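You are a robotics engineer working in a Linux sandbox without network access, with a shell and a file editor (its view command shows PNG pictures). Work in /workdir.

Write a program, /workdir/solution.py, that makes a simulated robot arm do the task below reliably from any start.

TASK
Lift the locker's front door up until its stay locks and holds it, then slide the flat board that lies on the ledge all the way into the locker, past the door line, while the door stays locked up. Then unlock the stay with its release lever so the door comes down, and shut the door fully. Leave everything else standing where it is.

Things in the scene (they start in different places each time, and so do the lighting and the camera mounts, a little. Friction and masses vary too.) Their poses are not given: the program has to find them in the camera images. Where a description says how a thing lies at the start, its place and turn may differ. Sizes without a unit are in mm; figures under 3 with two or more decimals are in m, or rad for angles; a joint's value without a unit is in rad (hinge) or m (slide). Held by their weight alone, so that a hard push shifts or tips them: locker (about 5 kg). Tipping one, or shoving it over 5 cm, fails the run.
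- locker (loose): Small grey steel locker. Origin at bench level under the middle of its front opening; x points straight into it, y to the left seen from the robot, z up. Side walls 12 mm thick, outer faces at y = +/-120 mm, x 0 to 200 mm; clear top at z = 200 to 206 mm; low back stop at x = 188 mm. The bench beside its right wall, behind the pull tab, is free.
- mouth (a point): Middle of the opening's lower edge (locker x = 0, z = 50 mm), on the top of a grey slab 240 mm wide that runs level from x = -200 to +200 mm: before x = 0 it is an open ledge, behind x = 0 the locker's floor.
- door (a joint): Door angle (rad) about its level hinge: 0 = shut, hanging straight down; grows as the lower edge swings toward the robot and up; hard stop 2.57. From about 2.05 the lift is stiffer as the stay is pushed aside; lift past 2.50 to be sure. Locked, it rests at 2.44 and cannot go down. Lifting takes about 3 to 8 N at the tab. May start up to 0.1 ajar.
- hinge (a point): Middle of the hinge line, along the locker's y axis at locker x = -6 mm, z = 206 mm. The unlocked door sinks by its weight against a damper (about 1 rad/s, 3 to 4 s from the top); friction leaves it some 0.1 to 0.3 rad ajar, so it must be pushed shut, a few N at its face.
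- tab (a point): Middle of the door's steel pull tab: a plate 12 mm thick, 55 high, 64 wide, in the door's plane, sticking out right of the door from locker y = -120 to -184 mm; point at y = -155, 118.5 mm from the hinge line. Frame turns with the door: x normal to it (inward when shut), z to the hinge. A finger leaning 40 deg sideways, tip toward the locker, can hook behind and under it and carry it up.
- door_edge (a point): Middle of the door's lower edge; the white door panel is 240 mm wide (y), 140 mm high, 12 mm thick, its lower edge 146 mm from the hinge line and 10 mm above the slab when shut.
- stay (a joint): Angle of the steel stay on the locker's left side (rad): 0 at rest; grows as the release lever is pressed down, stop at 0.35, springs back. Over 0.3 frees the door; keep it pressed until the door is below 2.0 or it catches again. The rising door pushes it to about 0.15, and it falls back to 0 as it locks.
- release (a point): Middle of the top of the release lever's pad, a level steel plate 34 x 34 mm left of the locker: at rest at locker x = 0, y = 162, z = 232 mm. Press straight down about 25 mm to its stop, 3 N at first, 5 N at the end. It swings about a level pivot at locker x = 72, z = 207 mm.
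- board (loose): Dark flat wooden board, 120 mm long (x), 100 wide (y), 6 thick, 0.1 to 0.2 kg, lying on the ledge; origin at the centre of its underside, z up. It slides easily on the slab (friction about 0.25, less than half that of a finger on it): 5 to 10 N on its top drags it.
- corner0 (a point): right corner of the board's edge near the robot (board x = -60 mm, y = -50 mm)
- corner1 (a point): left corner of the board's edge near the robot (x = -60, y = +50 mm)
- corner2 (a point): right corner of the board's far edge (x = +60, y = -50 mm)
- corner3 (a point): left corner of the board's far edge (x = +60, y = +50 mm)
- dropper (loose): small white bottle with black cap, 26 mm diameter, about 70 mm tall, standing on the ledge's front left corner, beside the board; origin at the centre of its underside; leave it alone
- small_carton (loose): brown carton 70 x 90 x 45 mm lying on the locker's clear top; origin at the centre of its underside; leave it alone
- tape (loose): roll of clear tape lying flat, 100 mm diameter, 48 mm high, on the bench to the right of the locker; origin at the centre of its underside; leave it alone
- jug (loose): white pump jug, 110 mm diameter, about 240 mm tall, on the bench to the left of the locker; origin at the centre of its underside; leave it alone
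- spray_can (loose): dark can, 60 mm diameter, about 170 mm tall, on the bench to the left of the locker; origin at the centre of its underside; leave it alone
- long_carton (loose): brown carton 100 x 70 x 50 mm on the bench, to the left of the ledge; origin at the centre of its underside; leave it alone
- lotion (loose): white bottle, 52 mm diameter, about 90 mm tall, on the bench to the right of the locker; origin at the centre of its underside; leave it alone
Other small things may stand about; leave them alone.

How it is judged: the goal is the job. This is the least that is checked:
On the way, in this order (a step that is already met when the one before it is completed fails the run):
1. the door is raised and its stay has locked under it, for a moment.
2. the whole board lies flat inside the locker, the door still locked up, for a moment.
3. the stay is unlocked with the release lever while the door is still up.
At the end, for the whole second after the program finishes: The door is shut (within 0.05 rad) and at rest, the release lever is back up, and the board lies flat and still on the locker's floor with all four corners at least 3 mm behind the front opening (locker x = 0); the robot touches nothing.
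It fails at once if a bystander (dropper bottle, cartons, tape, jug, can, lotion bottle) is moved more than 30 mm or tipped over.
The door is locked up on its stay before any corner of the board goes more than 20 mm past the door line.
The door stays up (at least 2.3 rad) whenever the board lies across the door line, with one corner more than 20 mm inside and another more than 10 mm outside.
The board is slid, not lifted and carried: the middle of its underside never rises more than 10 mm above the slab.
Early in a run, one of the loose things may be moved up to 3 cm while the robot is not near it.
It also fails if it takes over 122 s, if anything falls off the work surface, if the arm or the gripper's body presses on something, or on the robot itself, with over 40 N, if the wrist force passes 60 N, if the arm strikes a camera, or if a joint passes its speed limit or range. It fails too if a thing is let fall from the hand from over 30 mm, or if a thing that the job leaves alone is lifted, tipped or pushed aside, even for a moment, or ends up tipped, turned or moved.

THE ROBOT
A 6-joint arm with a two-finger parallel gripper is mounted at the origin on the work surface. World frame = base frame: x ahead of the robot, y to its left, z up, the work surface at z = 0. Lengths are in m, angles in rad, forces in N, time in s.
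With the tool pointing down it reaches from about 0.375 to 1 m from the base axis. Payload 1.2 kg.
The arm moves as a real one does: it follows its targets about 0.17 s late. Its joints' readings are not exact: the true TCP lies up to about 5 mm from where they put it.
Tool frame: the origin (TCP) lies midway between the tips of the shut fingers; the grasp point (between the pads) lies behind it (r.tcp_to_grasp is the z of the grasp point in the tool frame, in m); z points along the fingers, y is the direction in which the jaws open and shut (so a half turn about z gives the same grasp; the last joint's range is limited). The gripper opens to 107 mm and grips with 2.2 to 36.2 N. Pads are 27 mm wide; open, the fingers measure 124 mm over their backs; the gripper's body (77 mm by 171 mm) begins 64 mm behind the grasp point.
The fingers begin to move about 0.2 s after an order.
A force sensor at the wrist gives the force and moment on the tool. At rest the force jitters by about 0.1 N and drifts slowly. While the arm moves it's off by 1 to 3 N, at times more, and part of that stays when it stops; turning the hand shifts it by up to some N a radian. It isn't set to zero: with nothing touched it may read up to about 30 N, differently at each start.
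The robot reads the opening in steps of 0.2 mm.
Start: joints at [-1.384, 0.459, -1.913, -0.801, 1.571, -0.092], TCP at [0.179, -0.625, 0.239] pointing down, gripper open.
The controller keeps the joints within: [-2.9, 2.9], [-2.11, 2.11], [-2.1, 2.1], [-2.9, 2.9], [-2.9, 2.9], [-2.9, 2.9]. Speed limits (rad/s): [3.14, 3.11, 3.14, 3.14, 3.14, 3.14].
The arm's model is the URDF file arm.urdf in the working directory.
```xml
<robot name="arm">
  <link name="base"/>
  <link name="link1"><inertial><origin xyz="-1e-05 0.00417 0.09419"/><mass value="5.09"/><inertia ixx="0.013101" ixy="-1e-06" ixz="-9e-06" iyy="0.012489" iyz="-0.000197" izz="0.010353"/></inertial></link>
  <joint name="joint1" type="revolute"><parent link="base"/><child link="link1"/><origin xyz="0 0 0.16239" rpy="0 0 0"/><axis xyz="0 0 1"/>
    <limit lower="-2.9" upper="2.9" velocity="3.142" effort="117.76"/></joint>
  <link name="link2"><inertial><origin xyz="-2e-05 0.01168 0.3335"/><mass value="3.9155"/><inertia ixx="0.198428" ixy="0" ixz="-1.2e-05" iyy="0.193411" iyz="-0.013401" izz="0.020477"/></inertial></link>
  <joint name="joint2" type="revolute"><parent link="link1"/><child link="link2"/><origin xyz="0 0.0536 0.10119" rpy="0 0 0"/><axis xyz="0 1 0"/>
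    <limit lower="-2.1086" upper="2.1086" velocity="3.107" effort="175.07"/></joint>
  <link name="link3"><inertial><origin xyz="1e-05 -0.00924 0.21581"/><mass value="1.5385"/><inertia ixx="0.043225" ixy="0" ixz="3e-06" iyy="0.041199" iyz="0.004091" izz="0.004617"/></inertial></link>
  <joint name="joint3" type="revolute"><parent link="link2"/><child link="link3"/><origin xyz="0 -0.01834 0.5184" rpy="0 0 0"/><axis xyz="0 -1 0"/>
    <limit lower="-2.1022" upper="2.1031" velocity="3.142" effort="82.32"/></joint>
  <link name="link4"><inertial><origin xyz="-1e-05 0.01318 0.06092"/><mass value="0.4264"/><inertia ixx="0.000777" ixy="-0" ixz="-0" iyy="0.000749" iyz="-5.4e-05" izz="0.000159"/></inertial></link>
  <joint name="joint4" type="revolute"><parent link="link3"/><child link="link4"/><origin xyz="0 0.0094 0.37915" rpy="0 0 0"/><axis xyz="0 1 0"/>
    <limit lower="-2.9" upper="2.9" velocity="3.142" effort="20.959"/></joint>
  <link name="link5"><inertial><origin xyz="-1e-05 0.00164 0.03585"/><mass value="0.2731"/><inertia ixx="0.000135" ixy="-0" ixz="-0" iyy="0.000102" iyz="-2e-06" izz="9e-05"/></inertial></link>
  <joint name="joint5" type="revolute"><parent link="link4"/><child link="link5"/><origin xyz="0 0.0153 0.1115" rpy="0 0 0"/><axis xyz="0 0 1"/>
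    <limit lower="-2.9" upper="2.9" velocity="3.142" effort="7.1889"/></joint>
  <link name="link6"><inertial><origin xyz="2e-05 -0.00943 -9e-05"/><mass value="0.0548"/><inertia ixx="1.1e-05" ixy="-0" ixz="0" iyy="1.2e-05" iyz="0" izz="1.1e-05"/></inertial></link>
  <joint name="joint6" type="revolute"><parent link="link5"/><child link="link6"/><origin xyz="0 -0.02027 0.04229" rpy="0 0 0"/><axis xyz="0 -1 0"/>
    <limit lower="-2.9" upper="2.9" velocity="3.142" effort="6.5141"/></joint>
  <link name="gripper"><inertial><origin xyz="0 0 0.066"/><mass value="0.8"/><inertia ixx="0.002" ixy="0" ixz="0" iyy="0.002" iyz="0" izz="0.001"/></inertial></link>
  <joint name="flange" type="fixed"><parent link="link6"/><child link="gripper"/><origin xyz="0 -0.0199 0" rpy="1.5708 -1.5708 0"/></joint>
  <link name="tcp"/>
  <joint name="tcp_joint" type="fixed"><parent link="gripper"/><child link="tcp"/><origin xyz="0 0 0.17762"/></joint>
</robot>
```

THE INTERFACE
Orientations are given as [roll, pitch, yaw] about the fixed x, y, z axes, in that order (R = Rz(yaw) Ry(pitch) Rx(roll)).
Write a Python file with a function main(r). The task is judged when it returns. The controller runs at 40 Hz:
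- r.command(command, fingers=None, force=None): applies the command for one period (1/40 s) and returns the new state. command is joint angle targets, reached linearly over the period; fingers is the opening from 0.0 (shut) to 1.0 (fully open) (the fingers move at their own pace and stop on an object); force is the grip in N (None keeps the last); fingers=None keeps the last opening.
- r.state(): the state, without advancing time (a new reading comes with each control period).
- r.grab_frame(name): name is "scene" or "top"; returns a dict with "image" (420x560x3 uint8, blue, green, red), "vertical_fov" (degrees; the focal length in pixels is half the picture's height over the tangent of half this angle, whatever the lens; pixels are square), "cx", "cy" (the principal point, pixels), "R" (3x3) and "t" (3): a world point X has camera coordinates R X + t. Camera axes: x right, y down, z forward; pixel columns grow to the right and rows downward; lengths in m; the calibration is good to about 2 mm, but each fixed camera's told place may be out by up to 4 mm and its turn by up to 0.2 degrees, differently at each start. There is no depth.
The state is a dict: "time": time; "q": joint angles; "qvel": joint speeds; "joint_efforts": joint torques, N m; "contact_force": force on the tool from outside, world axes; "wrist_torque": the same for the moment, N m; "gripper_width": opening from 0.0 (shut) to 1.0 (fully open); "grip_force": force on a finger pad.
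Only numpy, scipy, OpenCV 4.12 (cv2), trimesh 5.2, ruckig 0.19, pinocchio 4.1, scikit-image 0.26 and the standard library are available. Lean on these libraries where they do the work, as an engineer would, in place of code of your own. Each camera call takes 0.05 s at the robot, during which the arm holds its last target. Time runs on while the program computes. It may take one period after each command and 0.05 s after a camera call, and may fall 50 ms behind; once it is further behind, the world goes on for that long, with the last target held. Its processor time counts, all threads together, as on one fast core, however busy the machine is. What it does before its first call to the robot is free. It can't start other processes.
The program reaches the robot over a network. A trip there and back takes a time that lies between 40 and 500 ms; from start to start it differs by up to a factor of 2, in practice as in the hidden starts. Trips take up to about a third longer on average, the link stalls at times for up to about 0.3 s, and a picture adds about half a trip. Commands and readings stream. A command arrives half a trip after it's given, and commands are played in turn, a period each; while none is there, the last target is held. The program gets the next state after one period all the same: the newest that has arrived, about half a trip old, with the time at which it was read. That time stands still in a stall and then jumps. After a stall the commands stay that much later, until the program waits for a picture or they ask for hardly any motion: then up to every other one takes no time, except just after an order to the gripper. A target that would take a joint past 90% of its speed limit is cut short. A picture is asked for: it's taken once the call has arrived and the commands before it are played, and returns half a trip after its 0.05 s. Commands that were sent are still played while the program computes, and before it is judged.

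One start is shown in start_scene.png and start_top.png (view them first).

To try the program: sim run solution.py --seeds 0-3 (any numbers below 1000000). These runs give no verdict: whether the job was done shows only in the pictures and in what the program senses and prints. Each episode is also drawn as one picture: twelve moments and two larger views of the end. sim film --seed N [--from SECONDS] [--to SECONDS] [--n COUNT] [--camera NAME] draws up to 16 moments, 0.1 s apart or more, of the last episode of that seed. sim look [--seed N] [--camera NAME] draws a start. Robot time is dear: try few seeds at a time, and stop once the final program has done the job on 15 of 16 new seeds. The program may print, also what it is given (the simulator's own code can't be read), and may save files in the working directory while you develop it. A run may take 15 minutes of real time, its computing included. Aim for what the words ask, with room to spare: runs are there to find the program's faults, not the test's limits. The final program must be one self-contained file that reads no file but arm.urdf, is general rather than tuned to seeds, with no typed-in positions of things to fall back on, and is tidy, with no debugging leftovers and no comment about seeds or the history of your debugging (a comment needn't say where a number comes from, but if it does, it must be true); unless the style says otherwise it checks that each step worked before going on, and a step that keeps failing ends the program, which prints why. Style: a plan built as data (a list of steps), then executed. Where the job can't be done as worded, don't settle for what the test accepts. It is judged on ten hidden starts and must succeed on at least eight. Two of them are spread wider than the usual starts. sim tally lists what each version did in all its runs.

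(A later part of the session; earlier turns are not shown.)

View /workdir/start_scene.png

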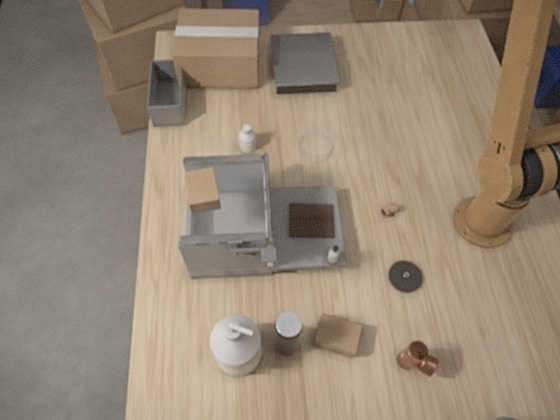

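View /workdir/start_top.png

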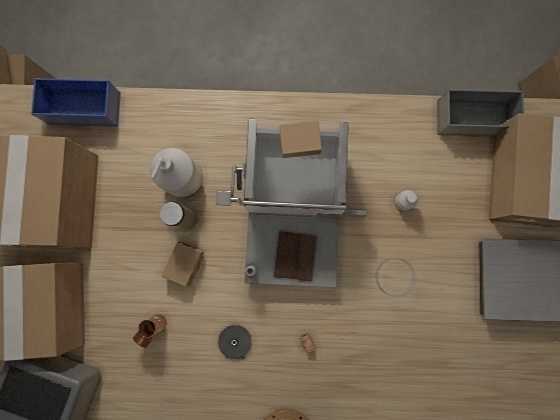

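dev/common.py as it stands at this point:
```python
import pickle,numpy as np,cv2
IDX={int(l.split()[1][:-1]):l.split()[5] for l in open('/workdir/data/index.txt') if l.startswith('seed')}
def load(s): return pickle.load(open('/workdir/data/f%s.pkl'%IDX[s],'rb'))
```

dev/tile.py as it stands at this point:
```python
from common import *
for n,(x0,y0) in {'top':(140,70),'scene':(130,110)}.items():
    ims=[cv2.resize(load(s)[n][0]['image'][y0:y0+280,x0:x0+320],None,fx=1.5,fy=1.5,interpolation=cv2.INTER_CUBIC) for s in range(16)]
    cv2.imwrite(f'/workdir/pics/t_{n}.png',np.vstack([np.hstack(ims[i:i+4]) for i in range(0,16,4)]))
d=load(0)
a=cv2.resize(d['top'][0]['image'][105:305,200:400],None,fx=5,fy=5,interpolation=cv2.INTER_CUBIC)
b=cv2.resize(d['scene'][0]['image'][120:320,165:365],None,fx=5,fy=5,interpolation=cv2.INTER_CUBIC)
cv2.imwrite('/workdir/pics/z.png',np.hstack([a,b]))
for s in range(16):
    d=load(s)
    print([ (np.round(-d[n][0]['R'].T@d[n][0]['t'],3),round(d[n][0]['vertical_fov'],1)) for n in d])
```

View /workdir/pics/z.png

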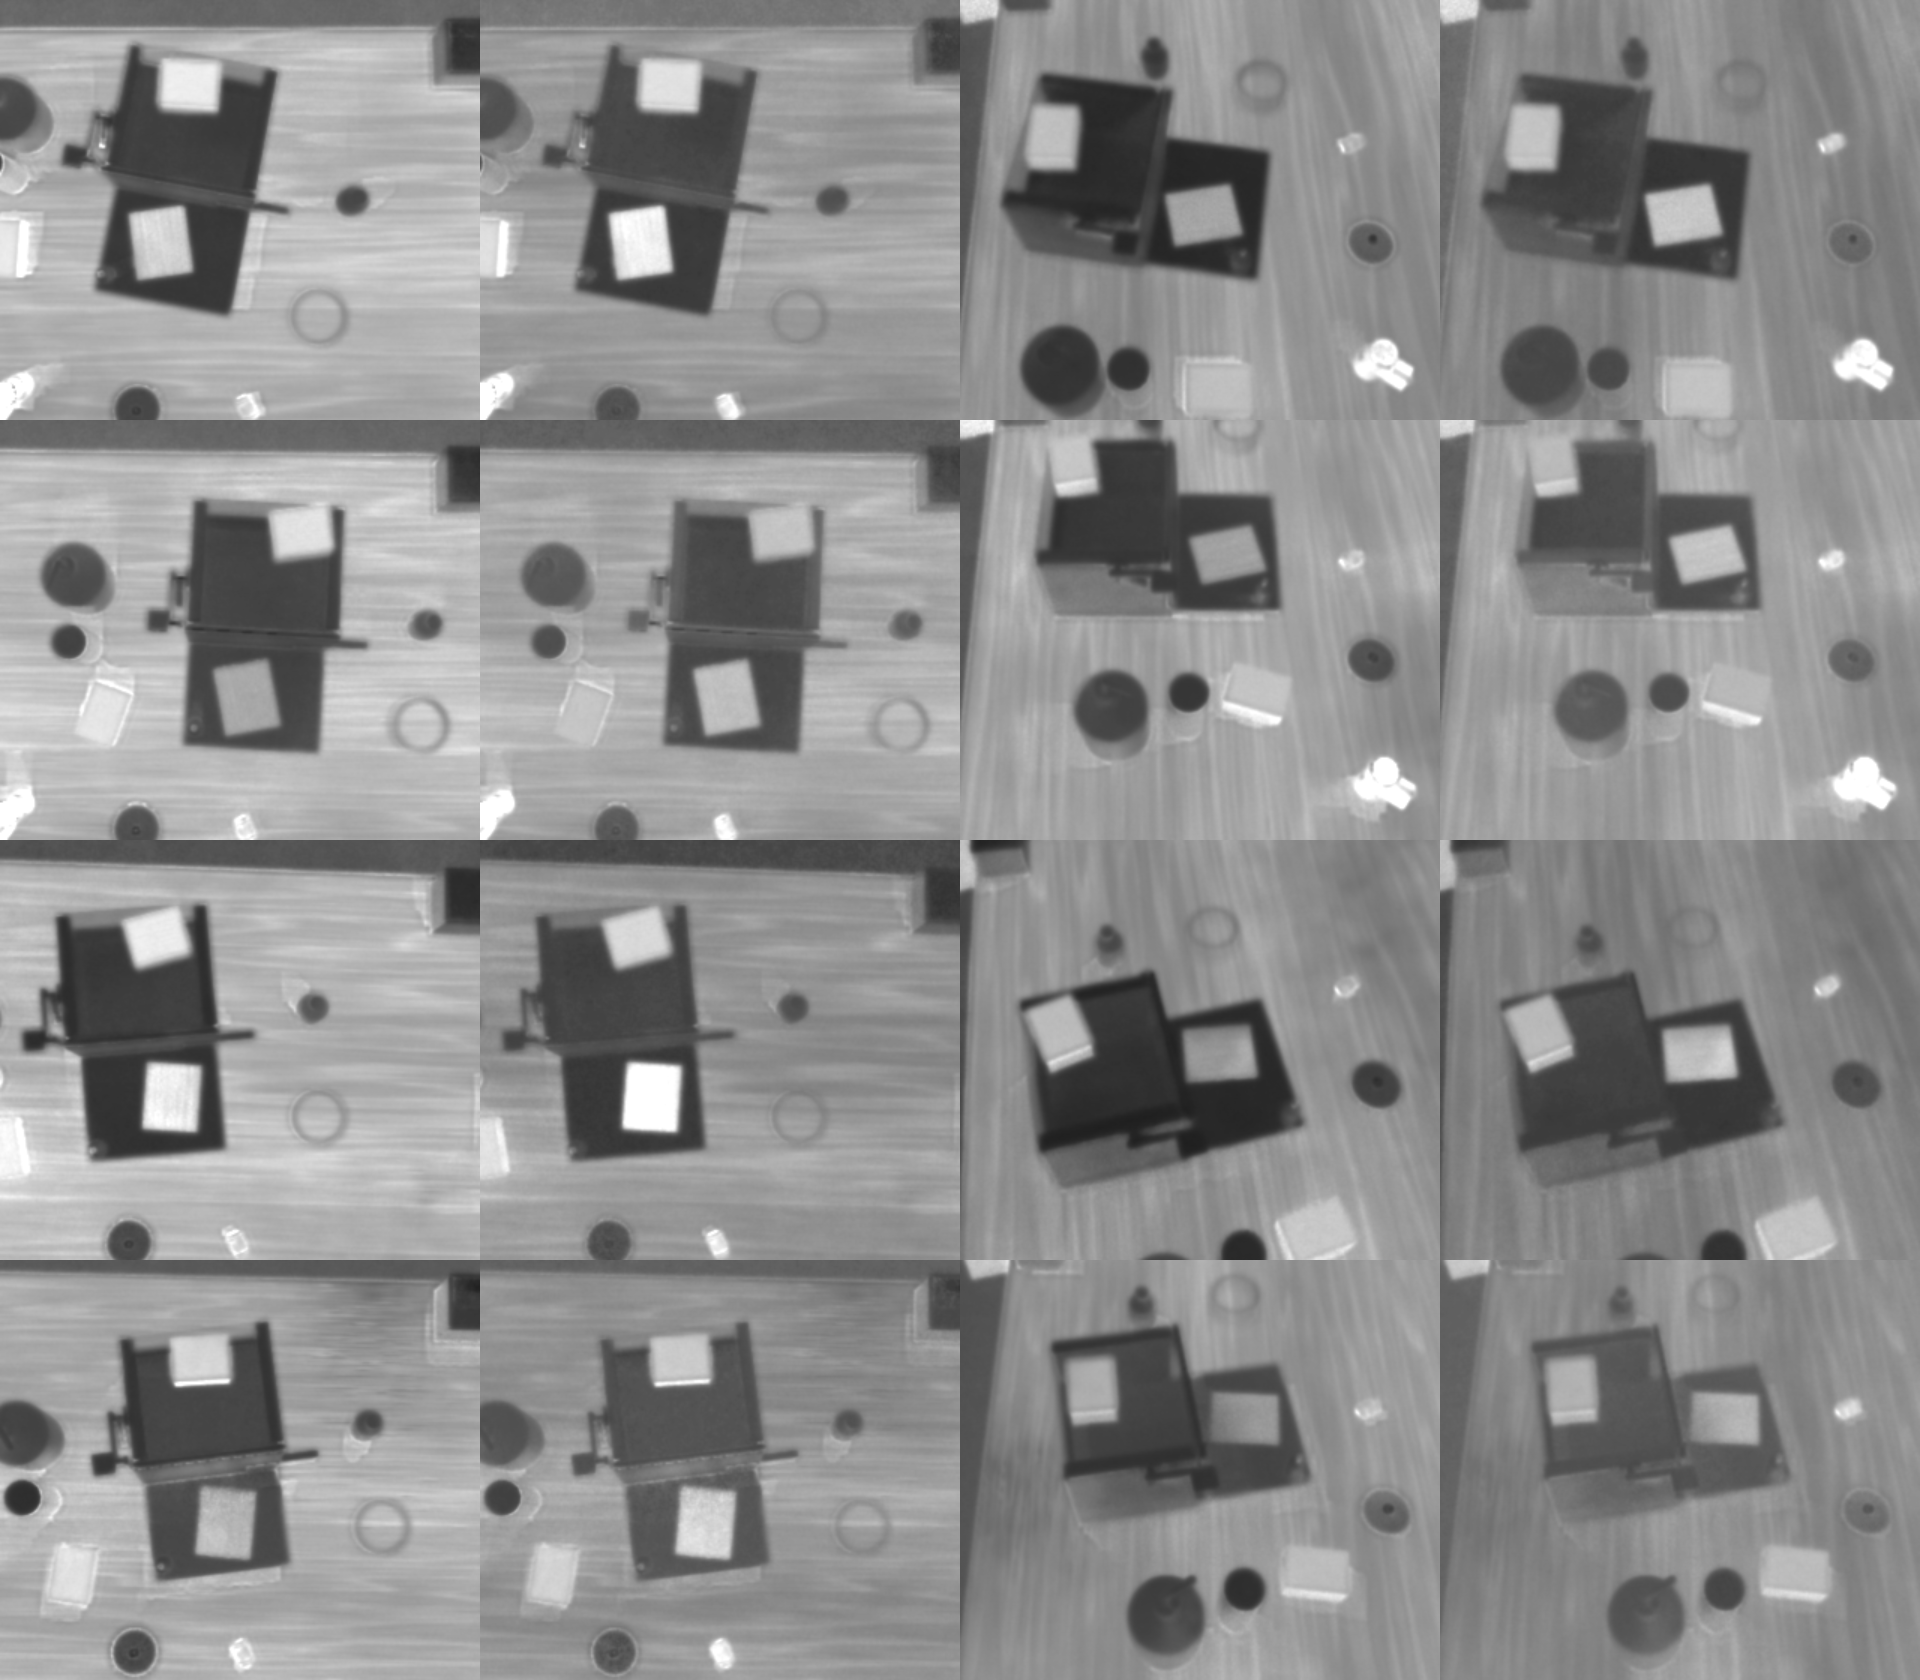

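```bash
cd /workdir; cat > dev/vis.py <<'E'
import cv2
import numpy as np
from scipy.ndimage import map_coordinates
from scipy.optimize import minimize

SLAB_Z=0.05; TOP_Z=0.206; HALF_WIDTH=0.12; DEPTH=0.2
PAD=np.array([0,0.162,0.232]); PAD_HALF=0.017
def place(points, pose):
    """Points (..., 3) of a level frame at pose (x, y, yaw), given in its parent frame."""
    c, s = np.cos(pose[2]), np.sin(pose[2])
    return np.asarray(points) @ np.array([[c, s, 0], [-s, c, 0], [0, 0, 1]]) + [pose[0], pose[1], 0]

def outline(edges, step=0.006):
    points, normals = [], []
    for a, b, n in edges:
        k = max(2, int(np.linalg.norm(np.subtract(a, b)) / step))
        points.append(np.linspace(a, b, k + 2)[1:-1])
        normals.append(np.tile(n, (k, 1)))
    return np.vstack(points), np.vstack(normals).astype(float)

def rectangle(cx,cy,z,hx,hy):
    return [((cx+s*hx,cy-hy,z),(cx+s*hx,cy+hy,z),(s,0,0)) for s in (-1,1)]+[((cx-hx,cy+s*hy,z),(cx+hx,cy+s*hy,z),(0,s,0)) for s in (-1,1)]
W=HALF_WIDTH
LOCKER=outline([((-DEPTH,-W,SLAB_Z),(-DEPTH,W,SLAB_Z),(-1,0,0))]+
  [((-DEPTH,s*W,SLAB_Z),(-0.03,s*W,SLAB_Z),(0,s,0)) for s in (-1,1)]+
  [((0.01,s*W,TOP_Z),(DEPTH,s*W,TOP_Z),(0,s,0)) for s in (-1,1)]+
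  [((DEPTH,s*W,TOP_Z),(DEPTH,s*(W-0.016),TOP_Z),(1,0,0)) for s in (-1,1)]+
  rectangle(*PAD,PAD_HALF,PAD_HALF))
BOARD=outline(rectangle(0,0,0.056,0.06,0.05),0.004)
class View:
    def __init__(self, frame):
        self.R, self.t = frame["R"], frame["t"]
        self.image=frame['image']
        self.f = frame["image"].shape[0] / 2 / np.tan(np.radians(frame["vertical_fov"]) / 2)
        self.c = np.array([frame["cx"], frame["cy"]])
        self.log = np.log(cv2.GaussianBlur(frame["image"].astype(np.float32), (0, 0), 0.7) + 4)
        self.warm = self.log[..., 2] - self.log[..., 0]
    def px(self,X):
        p = X @ self.R.T + self.t
        return self.f * p[..., :2] / p[..., 2:] + self.c
    def sample(self,im,X):
        uv=self.px(X)
        return map_coordinates(im,[uv[...,1],uv[...,0]],order=1,mode='nearest')
def contrast(v,model,pose,d):
    P,N=model
    return v.sample(v.warm,place(P+d*N,pose))-v.sample(v.warm,place(P-d*N,pose))
def coarse(v):
    P,N=LOCKER; P=P[::3];N=N[::3]
    xy=np.stack(np.meshgrid(np.arange(.45,1.0,.015),np.arange(-.4,.4,.015),[0]),-1).reshape(-1,1,3)
    best=(-1e9,)
    for yaw in np.arange(-.7,.71,.07):
        sc=np.clip(v.sample(v.warm,place(P+.012*N,(0,0,yaw))+xy)-v.sample(v.warm,place(P-.012*N,(0,0,yaw))+xy),-.2,.2).mean(1)
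        i=sc.argmax()
        if sc[i]>best[0]: best=(sc[i],np.array([*xy[i,0,:2],yaw]))
    return best
def refine(fn,pose):
    sc=np.array([1,1,6.])
    for d in (.010,.005,.003):
        r=minimize(lambda p:-fn(p,d).mean(),pose,method='Nelder-Mead',options=dict(initial_simplex=pose+np.vstack([np.zeros(3),np.diag(sc*d)]),xatol=1e-4,fatol=1e-4))
        pose=r.x
    return pose,-r.fun
if __name__=='__main__':
    from common import *
    import time
    ims=[]
    for s in range(16):
        d=load(s); t=time.time()
        V={n:View(d[n][0]) for n in ['top','scene']}
        sc,p0=coarse(V['top']); out=[]
        for n,v in V.items():
            p,q=refine(lambda p,d:np.clip(contrast(v,LOCKER,p,d),-.3,.3),p0); out.append(p)
            p2,q=refine(lambda p,d:np.clip(contrast(View(load(s)[n][1]) if 0 else v,LOCKER,p,d),-.3,.3),p0+[.005,.005,.02])
            c=v.px(place([0,0,.1],p)).astype(int)
            im=cv2.resize(v.image[c[1]-110:c[1]+110,c[0]-110:c[0]+110],None,fx=4,fy=4,interpolation=cv2.INTER_CUBIC)
            for u in v.px(place(LOCKER[0],p)): cv2.circle(im,tuple(np.round((u-c+110+.5)*4-.5).astype(int)),1,(0,0,255),-1)
            ims.append(im); out.append(q); out.append(p2-p)
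        print(s,round(sc,2),np.round(out[0],3),np.round((out[3]-out[0])*1000,1),np.round([out[1],out[4]],2),np.round(out[2]*1000,1),np.round(out[5]*1000,1),round(time.time()-t,2))
    cv2.imwrite('/workdir/pics/z.png',np.vstack([np.hstack(ims[0:2]),np.hstack(ims[16:18])]))
E
python3 dev/vis.py
```

View /workdir/pics/z.png

```text
0 0.19 [ 0.639  0.063 -0.187] [ -9.2  -1.8 -14.3] [0.14 0.08] [ 0.1 -0.1  0.5] [-0.  -0.   0.1] 0.54
1 0.18 [0.632 0.073 0.189] [ 4.1 -1.7 -8.3] [0.12 0.08] [ 0. -0.  0.] [-0.  0.  0.] 0.51
2 0.18 [ 0.626 -0.004 -0.155] [-4.4  6.8 -0.8] [0.13 0.07] [0. 0. 0.] [ 0.  -0.  -0.1] 0.44
3 0.2 [0.621 0.062 0.036] [-0.2  4.3 -6.1] [0.15 0.1 ] [-0. -0. -0.] [-0.   0.   0.1] 0.41
4 0.17 [ 0.651  0.043 -0.173] [0.6 2.8 0.4] [0.13 0.09] [-0.   0.   0.1] [0. 0. 0.] 0.43
5 0.18 [ 0.625  0.148 -0.077] [ 0.6 -0.  -7.7] [0.13 0.1 ] [0.  0.  0.1] [-0. -0. -0.] 0.55
6 0.19 [ 0.597 -0.069 -0.045] [  4.2   3.4 -16.1] [0.13 0.08] [-0.   0.  -0.1] [-0.   0.  -0.1] 0.53
7 0.19 [ 0.605 -0.066 -0.108] [ -1.9   5.5 -10.6] [0.14 0.07] [0.  0.  0.1] [ 0. -0. -0.] 0.48
8 0.19 [0.61  0.12  0.113] [ 2.7  0.3 -6.4] [0.15 0.1 ] [ 0.  -0.   0.2] [ 0. -0.  0.] 0.5
9 0.18 [0.622 0.013 0.123] [-7.8  3.7 -9. ] [0.11 0.06] [-0.  -0.  -0.1] [-0.  -0.  -0.1] 0.49
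10 0.2 [ 0.619 -0.127 -0.144] [ 3.   6.3 -3.5] [0.12 0.06] [-0.  0. -0.] [-0.  0. -0.] 0.56
11 0.19 [ 0.614  0.039 -0.188] [ 1.7  1.2 -8.8] [0.12 0.07] [ 0.  -0.  -0.1] [ 0.  -0.   0.1] 0.47
12 0.19 [ 0.639  0.045 -0.134] [ 0.8 -1.2 -8.1] [0.15 0.09] [-0.  0.  0.] [ 0. -0.  0.] 0.49
13 0.18 [ 0.636  0.027 -0.09 ] [-3.9 -0.  -9.2] [0.13 0.07] [-0.  0.  0.] [-0. -0. -0.] 0.48
14 0.19 [0.594 0.021 0.143] [ 2.3  2.1 -9.5] [0.14 0.07] [ 0. -0. -0.] [-0.  0. -0.] 0.44
15 0.19 [ 0.603  0.039 -0.184] [ -1.    0.4 -12.8] [0.13 0.1 ] [ 0. -0.  0.] [-0. -0. -0.] 0.45
```

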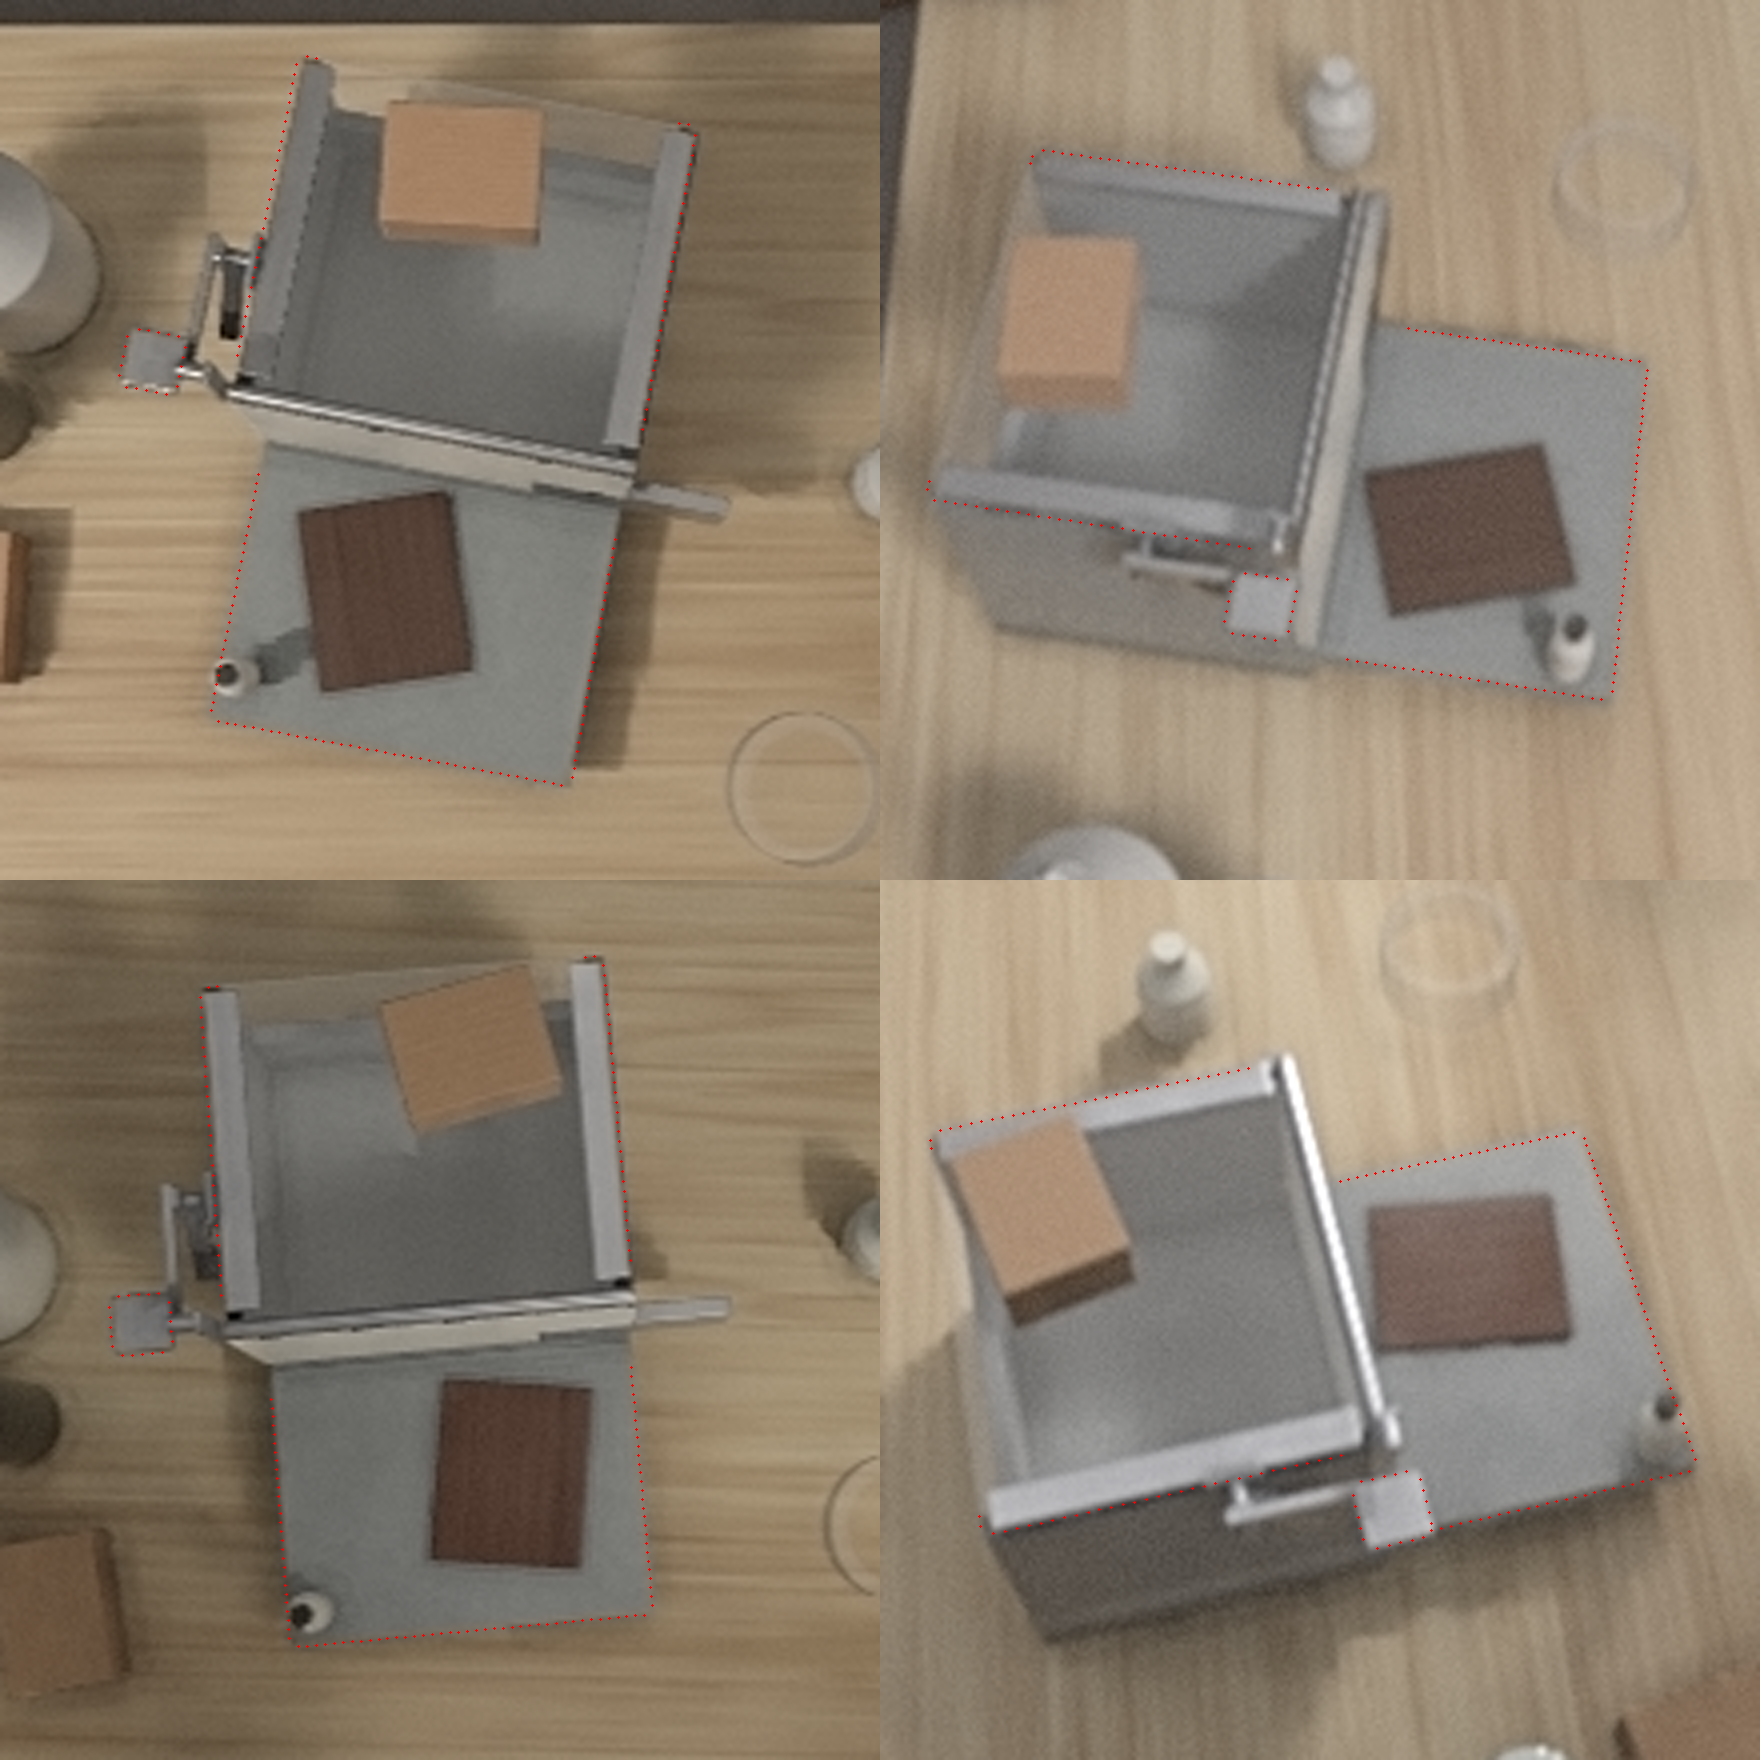

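```bash
cd /workdir; cat > dev/probe.py <<'E'
import numpy as np, pickle, pinocchio as pin
from scipy.spatial.transform import Rotation as Ro
m=pin.buildModelFromUrdf('arm.urdf'); d=m.createData(); F=m.getFrameId('tcp')
def fk(q):
    pin.framesForwardKinematics(m,d,q); return d.oMf[F].translation.copy(),d.oMf[F].rotation.copy()
def ik(p,R,q):
    q=q.copy()
    for _ in range(60):
        a,B=fk(q); e=np.r_[p-a,pin.log3(R@B.T)]
        if np.abs(e).max()<1e-6: break
        J=pin.computeFrameJacobian(m,d,q,F,pin.LOCAL_WORLD_ALIGNED)
        dq=np.linalg.solve(J.T@J+1e-5*np.eye(6),J.T@e); q+=dq*min(1,.3/np.abs(dq).max())
    return q
DOWN=np.array([[-1.,0,0],[0,1,0],[0,0,-1]])
def main(r):
    q=r.state()['q'].copy(); log=[]; fr=[]
    print(fk(q))
    def go(q1,T):
        nonlocal q
        n=int(T*40)
        for i in range(1,n+1):
            s=i/n; s=s**3*(10-15*s+6*s*s); c=q+(q1-q)*s; log.append((c,r.command(c,fingers=0,force=30)))
        q=q1
    def wait(T): go(q,T)
    def snap(): wait(.5); fr.append((r.state(),{n:r.grab_frame(n) for n in ['scene','top']}))
    p,R=fk(q); Rd=DOWN if q[5]==99 else None
    q0=np.array([0,.459,-1.913,-.801,1.571,0]); print(fk(q0)); R0=fk(q0)[1]
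    go(ik(p+[0,0,.25],R,q),1.2)
    Ry=lambda a:Ro.from_euler('y',-a).as_matrix()
    qa=ik(np.array([.68,.2,.68]),Ry(.7)@R0,q0); go(qa,2.5); snap(); print(qa)
    qa=ik(np.array([.62,.0,.85]),Ry(1.57)@R0,qa); go(qa,1.5); snap()
    qa=qa+[0,0,0,0,0,1.571]; go(qa,1.3); snap()
    q1=q0+[-.7,0,0,0,0,0]; R1=fk(q1)[1]
    P=np.array([.42,-.38,.0])
    go(ik(P+[0,0,.4],R1,q1),2); go(ik(P+[0,0,.012],R1,q),2); wait(1)
    f0=r.state()['contact_force']; z=.012; k=len(log)
    while z>-.012:
        z-=.003/40; q=ik(P+[0,0,z],R1,q); s=r.command(q); log.append((q,s))
        if s['contact_force'][2]-f0[2]>5: break
    wait(1); go(ik(P+[0,0,.02],R1,q),1); wait(.6)
    for c,s in log[k::4]: print(round(s['time'],2),round(fk(c)[0][2]*1000,2),np.round((fk(s['q'])[0]-P)*1000,2),np.round(s['contact_force']-f0,1))
    pickle.dump((log,fr),open('data/probe.pkl','wb'))
E
sim run dev/probe.py --seeds 0
```

```text
seed 0: ran (28.11 s)
  peaks (forces smoothed over 0.04 s; joint_speed as a share of its limit): {'wrist_N': 0.91, 'joint_speed': 0.68}
  printed:
    (array([ 0.17879987, -0.62459727,  0.23786725]), array([[ 2.75212154e-01, -9.61383478e-01, -2.78643806e-04],
           [-9.61382292e-01, -2.75212254e-01,  1.51754159e-03],
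           [-1.53562561e-03, -1.49762670e-04, -9.99998810e-01]]))
    (array([0.64725248, 0.06000501, 0.23819889]), array([[ 9.99999979e-01, -3.71543593e-06, -2.03673186e-04],
           [-3.67320503e-06, -9.99999978e-01,  2.07346409e-04],
           [-2.03673952e-04, -2.07345656e-04, -9.99999958e-01]]))
    [ 0.25043253  0.14537726 -1.49700704 -0.75585439  1.41069723  0.19323414]
    15.74 11.93 [ 54.5  -60.99  42.63] [-0.  -0.1 -0. ]
    15.83 11.63 [ 54.49 -60.97  42.57] [-0.1  0.1  0.1]
    15.93 11.33 [ 54.48 -60.97  42.54] [0.1 0.1 0.1]
    16.05 11.03 [ 54.47 -60.97  42.54] [-0.3 -0.  -0.1]
    16.13 10.73 [ 54.46 -60.95  42.51] [-0.2 -0.1  0. ]
    16.23 10.43 [ 54.47 -60.97  42.45] [-0.  -0.  -0.2]
    16.36 10.13 [ 54.43 -60.93  42.05] [-0. -0.  0.]
    16.4 9.83 [ 54.42 -60.9   41.89] [-0.5 -0.2 -0. ]
    16.53 9.53 [ 54.39 -60.85  41.39] [-0.4  0.   0.1]
    16.61 9.23 [ 54.35 -60.83  41.13] [ 0.   0.1 -0.3]
    16.75 8.93 [ 54.33 -60.81  40.7 ] [-0.3  0.3 -0.1]
    16.85 8.63 [ 54.32 -60.78  40.41] [-0.2  0.2  0. ]
    16.95 8.33 [ 54.3  -60.77  40.08] [-0.  -0.1 -0. ]
    17.01 8.03 [ 54.28 -60.74  39.87] [ 0.  -0.1 -0.1]
    17.15 7.73 [ 54.24 -60.7   39.36] [-0.4 -0.1  0. ]
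    17.24 7.43 [ 54.23 -60.68  39.03] [0.  0.1 0.1]
    17.34 7.13 [ 54.18 -60.65  38.67] [-0.  -0.  -0.1]
    17.44 6.83 [ 54.16 -60.63  38.33] [-0.2 -0.2 -0.2]
    17.55 6.53 [ 54.14 -60.61  37.96] [-0.   0.  -0.4]
    17.65 6.23 [ 54.14 -60.57  37.61] [-0.2 -0.2 -0.5]
    17.75 5.93 [ 54.09 -60.53  37.23] [-0.3 -0.1 -0.3]
    17.85 5.63 [ 54.08 -60.51  36.9 ] [-0.3  0.2 -0.5]
    17.93 5.33 [ 54.04 -60.48  36.59] [-0.2  0.2  0.1]
    18.02 5.03 [ 54.03 -60.46  36.3 ] [-0.5  0.1 -0.3]
    18.16 4.73 [ 54.   -60.41  35.8 ] [-0.2 -0.  -0. ]
    18.23 4.43 [ 53.97 -60.41  35.54] [-0.2 -0.4 -0.1]
    18.35 4.13 [ 53.93 -60.36  35.1 ] [-0.1 -0.1 -0.1]
    18.44 3.83 [ 53.91 -60.35  34.8 ] [-0.1  0.  -0.1]
    18.52 3.53 [ 53.9  -60.3   34.49] [-0.1 -0.2  0.2]
    18.62 3.23 [ 53.88 -60.28  34.16] [-0.2  0.1 -0.4]
    18.75 2.93 [ 53.82 -60.24  33.69] [-0.1 -0.1 -0. ]
    18.84 2.63 [ 53.8  -60.22  33.38] [-0.4  0.1 -0.3]
    18.94 2.33 [ 53.78 -60.19  33.03] [ 0.1 -0.3  0.1]
    19.05 2.03 [ 53.74 -60.14  32.62] [ 0.1 -0.3  0. ]
    19.13 1.73 [ 53.71 -60.11  32.33] [ 0.1 -0.2 -0. ]
    19.25 1.43 [ 53.69 -60.07  31.93] [-0.2  0.1  0. ]
    19.35 1.13 [ 53.66 -60.04  31.57] [-0.1 -0.  -0.3]
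    19.45 0.83 [ 53.64 -60.02  31.23] [-0.4  0.1  0.1]
    19.52 0.53 [ 53.61 -60.01  30.97] [ 0.1 -0.3 -0.1]
    19.63 0.23 [ 53.57 -59.97  30.57] [0.1 0.4 0. ]
    19.75 -0.07 [ 53.53 -59.91  30.15] [-0.2 -0.  -0.1]
    19.83 -0.37 [ 53.51 -59.91  29.88] [-0.1  0.1 -0. ]
    19.95 -0.67 [ 53.47 -59.85  29.42] [-0.2 -0.1  0.2]
    20.01 -0.97 [ 53.44 -59.83  29.23] [-0.2  0.2 -0.2]
    20.15 -1.27 [ 53.41 -59.78  28.73] [ 0.2 -0.2  0.2]
    20.25 -1.57 [ 53.38 -59.75  28.36] [-0.1  0.2  0. ]
    20.32 -1.87 [ 53.36 -59.72  28.12] [ 0.1  0.2 -0. ]
    20.43 -2.17 [ 53.31 -59.69  27.73] [ 0.1 -0.   0. ]
    20.55 -2.47 [ 53.28 -59.64  27.31] [-0.1 -0.  -0.1]
    20.64 -2.77 [ 53.26 -59.6   26.98] [ 0.2 -0.3 -0. ]
    20.75 -3.07 [ 53.22 -59.57  26.6 ] [ 0.  0. -0.]
    20.85 -3.37 [ 53.18 -59.54  26.24] [-0.1 -0.1  0.3]
    20.95 -3.67 [ 53.14 -59.5   25.88] [-0.1  0.2  0.1]
    21.05 -3.97 [ 53.13 -59.47  25.54] [-0.1  0.   0.1]
    21.14 -4.27 [ 53.1  -59.43  25.2 ] [-0.2  0.2  0.2]
    21.25 -4.57 [ 53.06 -59.39  24.82] [ 0.1  0.1 -0. ]
    21.35 -4.87 [ 53.03 -59.36  24.47] [-0.1 -0.   0.1]
    21.45 -5.17 [ 52.98 -59.32  24.11] [0.1 0.1 0.1]
    21.55 -5.47 [ 52.96 -59.27  23.76] [-0.5  0.5  0. ]
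    21.65 -5.77 [ 52.93 -59.23  23.4 ] [-0.   0.5  0. ]
    21.76 -6.07 [ 52.89 -59.19  23.01] [-0.1  0.4  0.1]
    21.82 -6.37 [ 52.86 -59.16  22.78] [ 0.3  0.1 -0.1]
    21.95 -6.67 [ 52.81 -59.13  22.34] [-0.2  0.2  0. ]
    22.02 -6.97 [ 52.78 -59.08  22.05] [0.  0.2 0.1]
    22.14 -7.27 [ 52.74 -59.05  21.64] [0.1 0.3 0.1]
    22.15 -7.57 [ 52.74 -59.04  21.6 ] [-0.3  0.3 -0.2]
    22.34 -7.87 [ 52.67 -58.96  20.92] [ 0.2  0.4 -0.1]
    22.45 -8.17 [ 52.63 -58.92  20.56] [-0.1  0.3  0.1]
    22.54 -8.47 [ 52.59 -58.89  20.31] [ 0.1 -0.  -0.1]
    22.64 -8.77 [ 52.59 -58.88  20.19] [-0.2  0.1  0. ]
    22.75 -9.07 [ 52.58 -58.85  19.91] [ 0.   0.3 -0.1]
    22.84 -9.37 [ 52.54 -58.79  19.58] [ 0.2  0.2 -0.1]
    22.93 -9.67 [ 52.51 -58.76  19.24] [-0.2  0.5  0. ]
    23.05 -9.97 [ 52.45 -58.72  18.81] [-0.3  0.1  0.4]
    23.12 -10.27 [ 52.43 -58.68  18.58] [-0.   0.1  0. ]
    23.23 -10.57 [ 52.38 -58.64  18.16] [-0.2  0.1  0.2]
    23.33 -10.87 [ 52.32 -58.59  17.79] [-0.1  0.3  0.1]
    23.44 -11.17 [ 52.3  -58.54  17.41] [-0.3  0.4 -0.1]
    23.55 -11.47 [ 52.28 -58.48  17.03] [-0.   0.2  0.2]
    23.65 -11.77 [ 52.23 -58.45  16.67] [-0.3 -0.3 -0. ]
    23.72 -12.0 [ 52.2  -58.41  16.43] [-0.3  0.2  0.2]
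    23.81 -12.0 [ 52.15 -58.39  16.1 ] [-0.1  0.1  0.1]
    23.94 -12.0 [ 52.1  -58.34  15.64] [0.3 0.1 0.2]
    24.04 -12.0 [ 52.08 -58.26  15.27] [-0.3  0.1 -0.2]
    24.06 -12.0 [ 52.06 -58.28  15.22] [-0.2  0.  -0.3]
    24.06 -12.0 [ 52.06 -58.28  15.22] [-0.2  0.  -0.3]
    24.34 -12.0 [ 51.94 -58.13  14.24] [-0.1 -0.4  0.1]
    24.45 -12.0 [ 51.93 -58.14  14.12] [ 0.1 -0.1 -0.1]
    24.52 -12.0 [ 51.93 -58.14  14.1 ] [-0.  -0.1  0.1]
    24.65 -12.0 [ 51.93 -58.12  14.1 ] [-0.2 -0.1  0.2]
    24.72 -12.0 [ 51.93 -58.12  14.1 ] [-0.1 -0.1 -0.1]
    24.84 -11.48 [ 51.93 -58.15  14.12] [0.2 0.1 0.3]
    24.94 -9.47 [ 51.95 -58.12  14.11] [ 0.1 -0.1 -0.2]
    25.03 -5.66 [ 51.94 -58.13  14.1 ] [0.  0.2 0.1]
    25.12 -0.41 [ 51.93 -58.12  14.09] [-0.2 -0.4  0.1]
    25.23 5.53 [ 51.94 -58.12  14.11] [ 0. -0. -0.]
    25.35 11.22 [ 51.96 -58.13  14.11] [-0.3 -0.2  0. ]
    25.43 15.8 [ 51.93 -58.13  14.1 ] [-0.  -0.   0.2]
    25.55 18.71 [ 51.86 -58.03  14.78] [-0.1 -0.4 -0.4]
    25.65 19.88 [ 52.19 -58.39  18.07] [-0.1  0.  -0.3]
    25.75 20.0 [ 52.79 -59.07  23.58] [-0.6  0.2  0.6]
    25.84 20.0 [ 53.42 -59.79  29.75] [-0.1 -0.2  0.2]
    25.92 20.0 [ 53.91 -60.32  35.  ] [-0.   0.2 -0.3]
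    26.05 20.0 [ 54.56 -61.07  43.44] [-0.4 -0.3  0.2]
    26.15 20.0 [ 54.85 -61.38  47.98] [ 0.1 -0.5 -0.2]
    26.22 20.0 [ 54.96 -61.5   49.93] [-0.5  0.2 -0.4]
seed 0 drawn, picture: /workdir/pics/film_18_0.png
1 run
```

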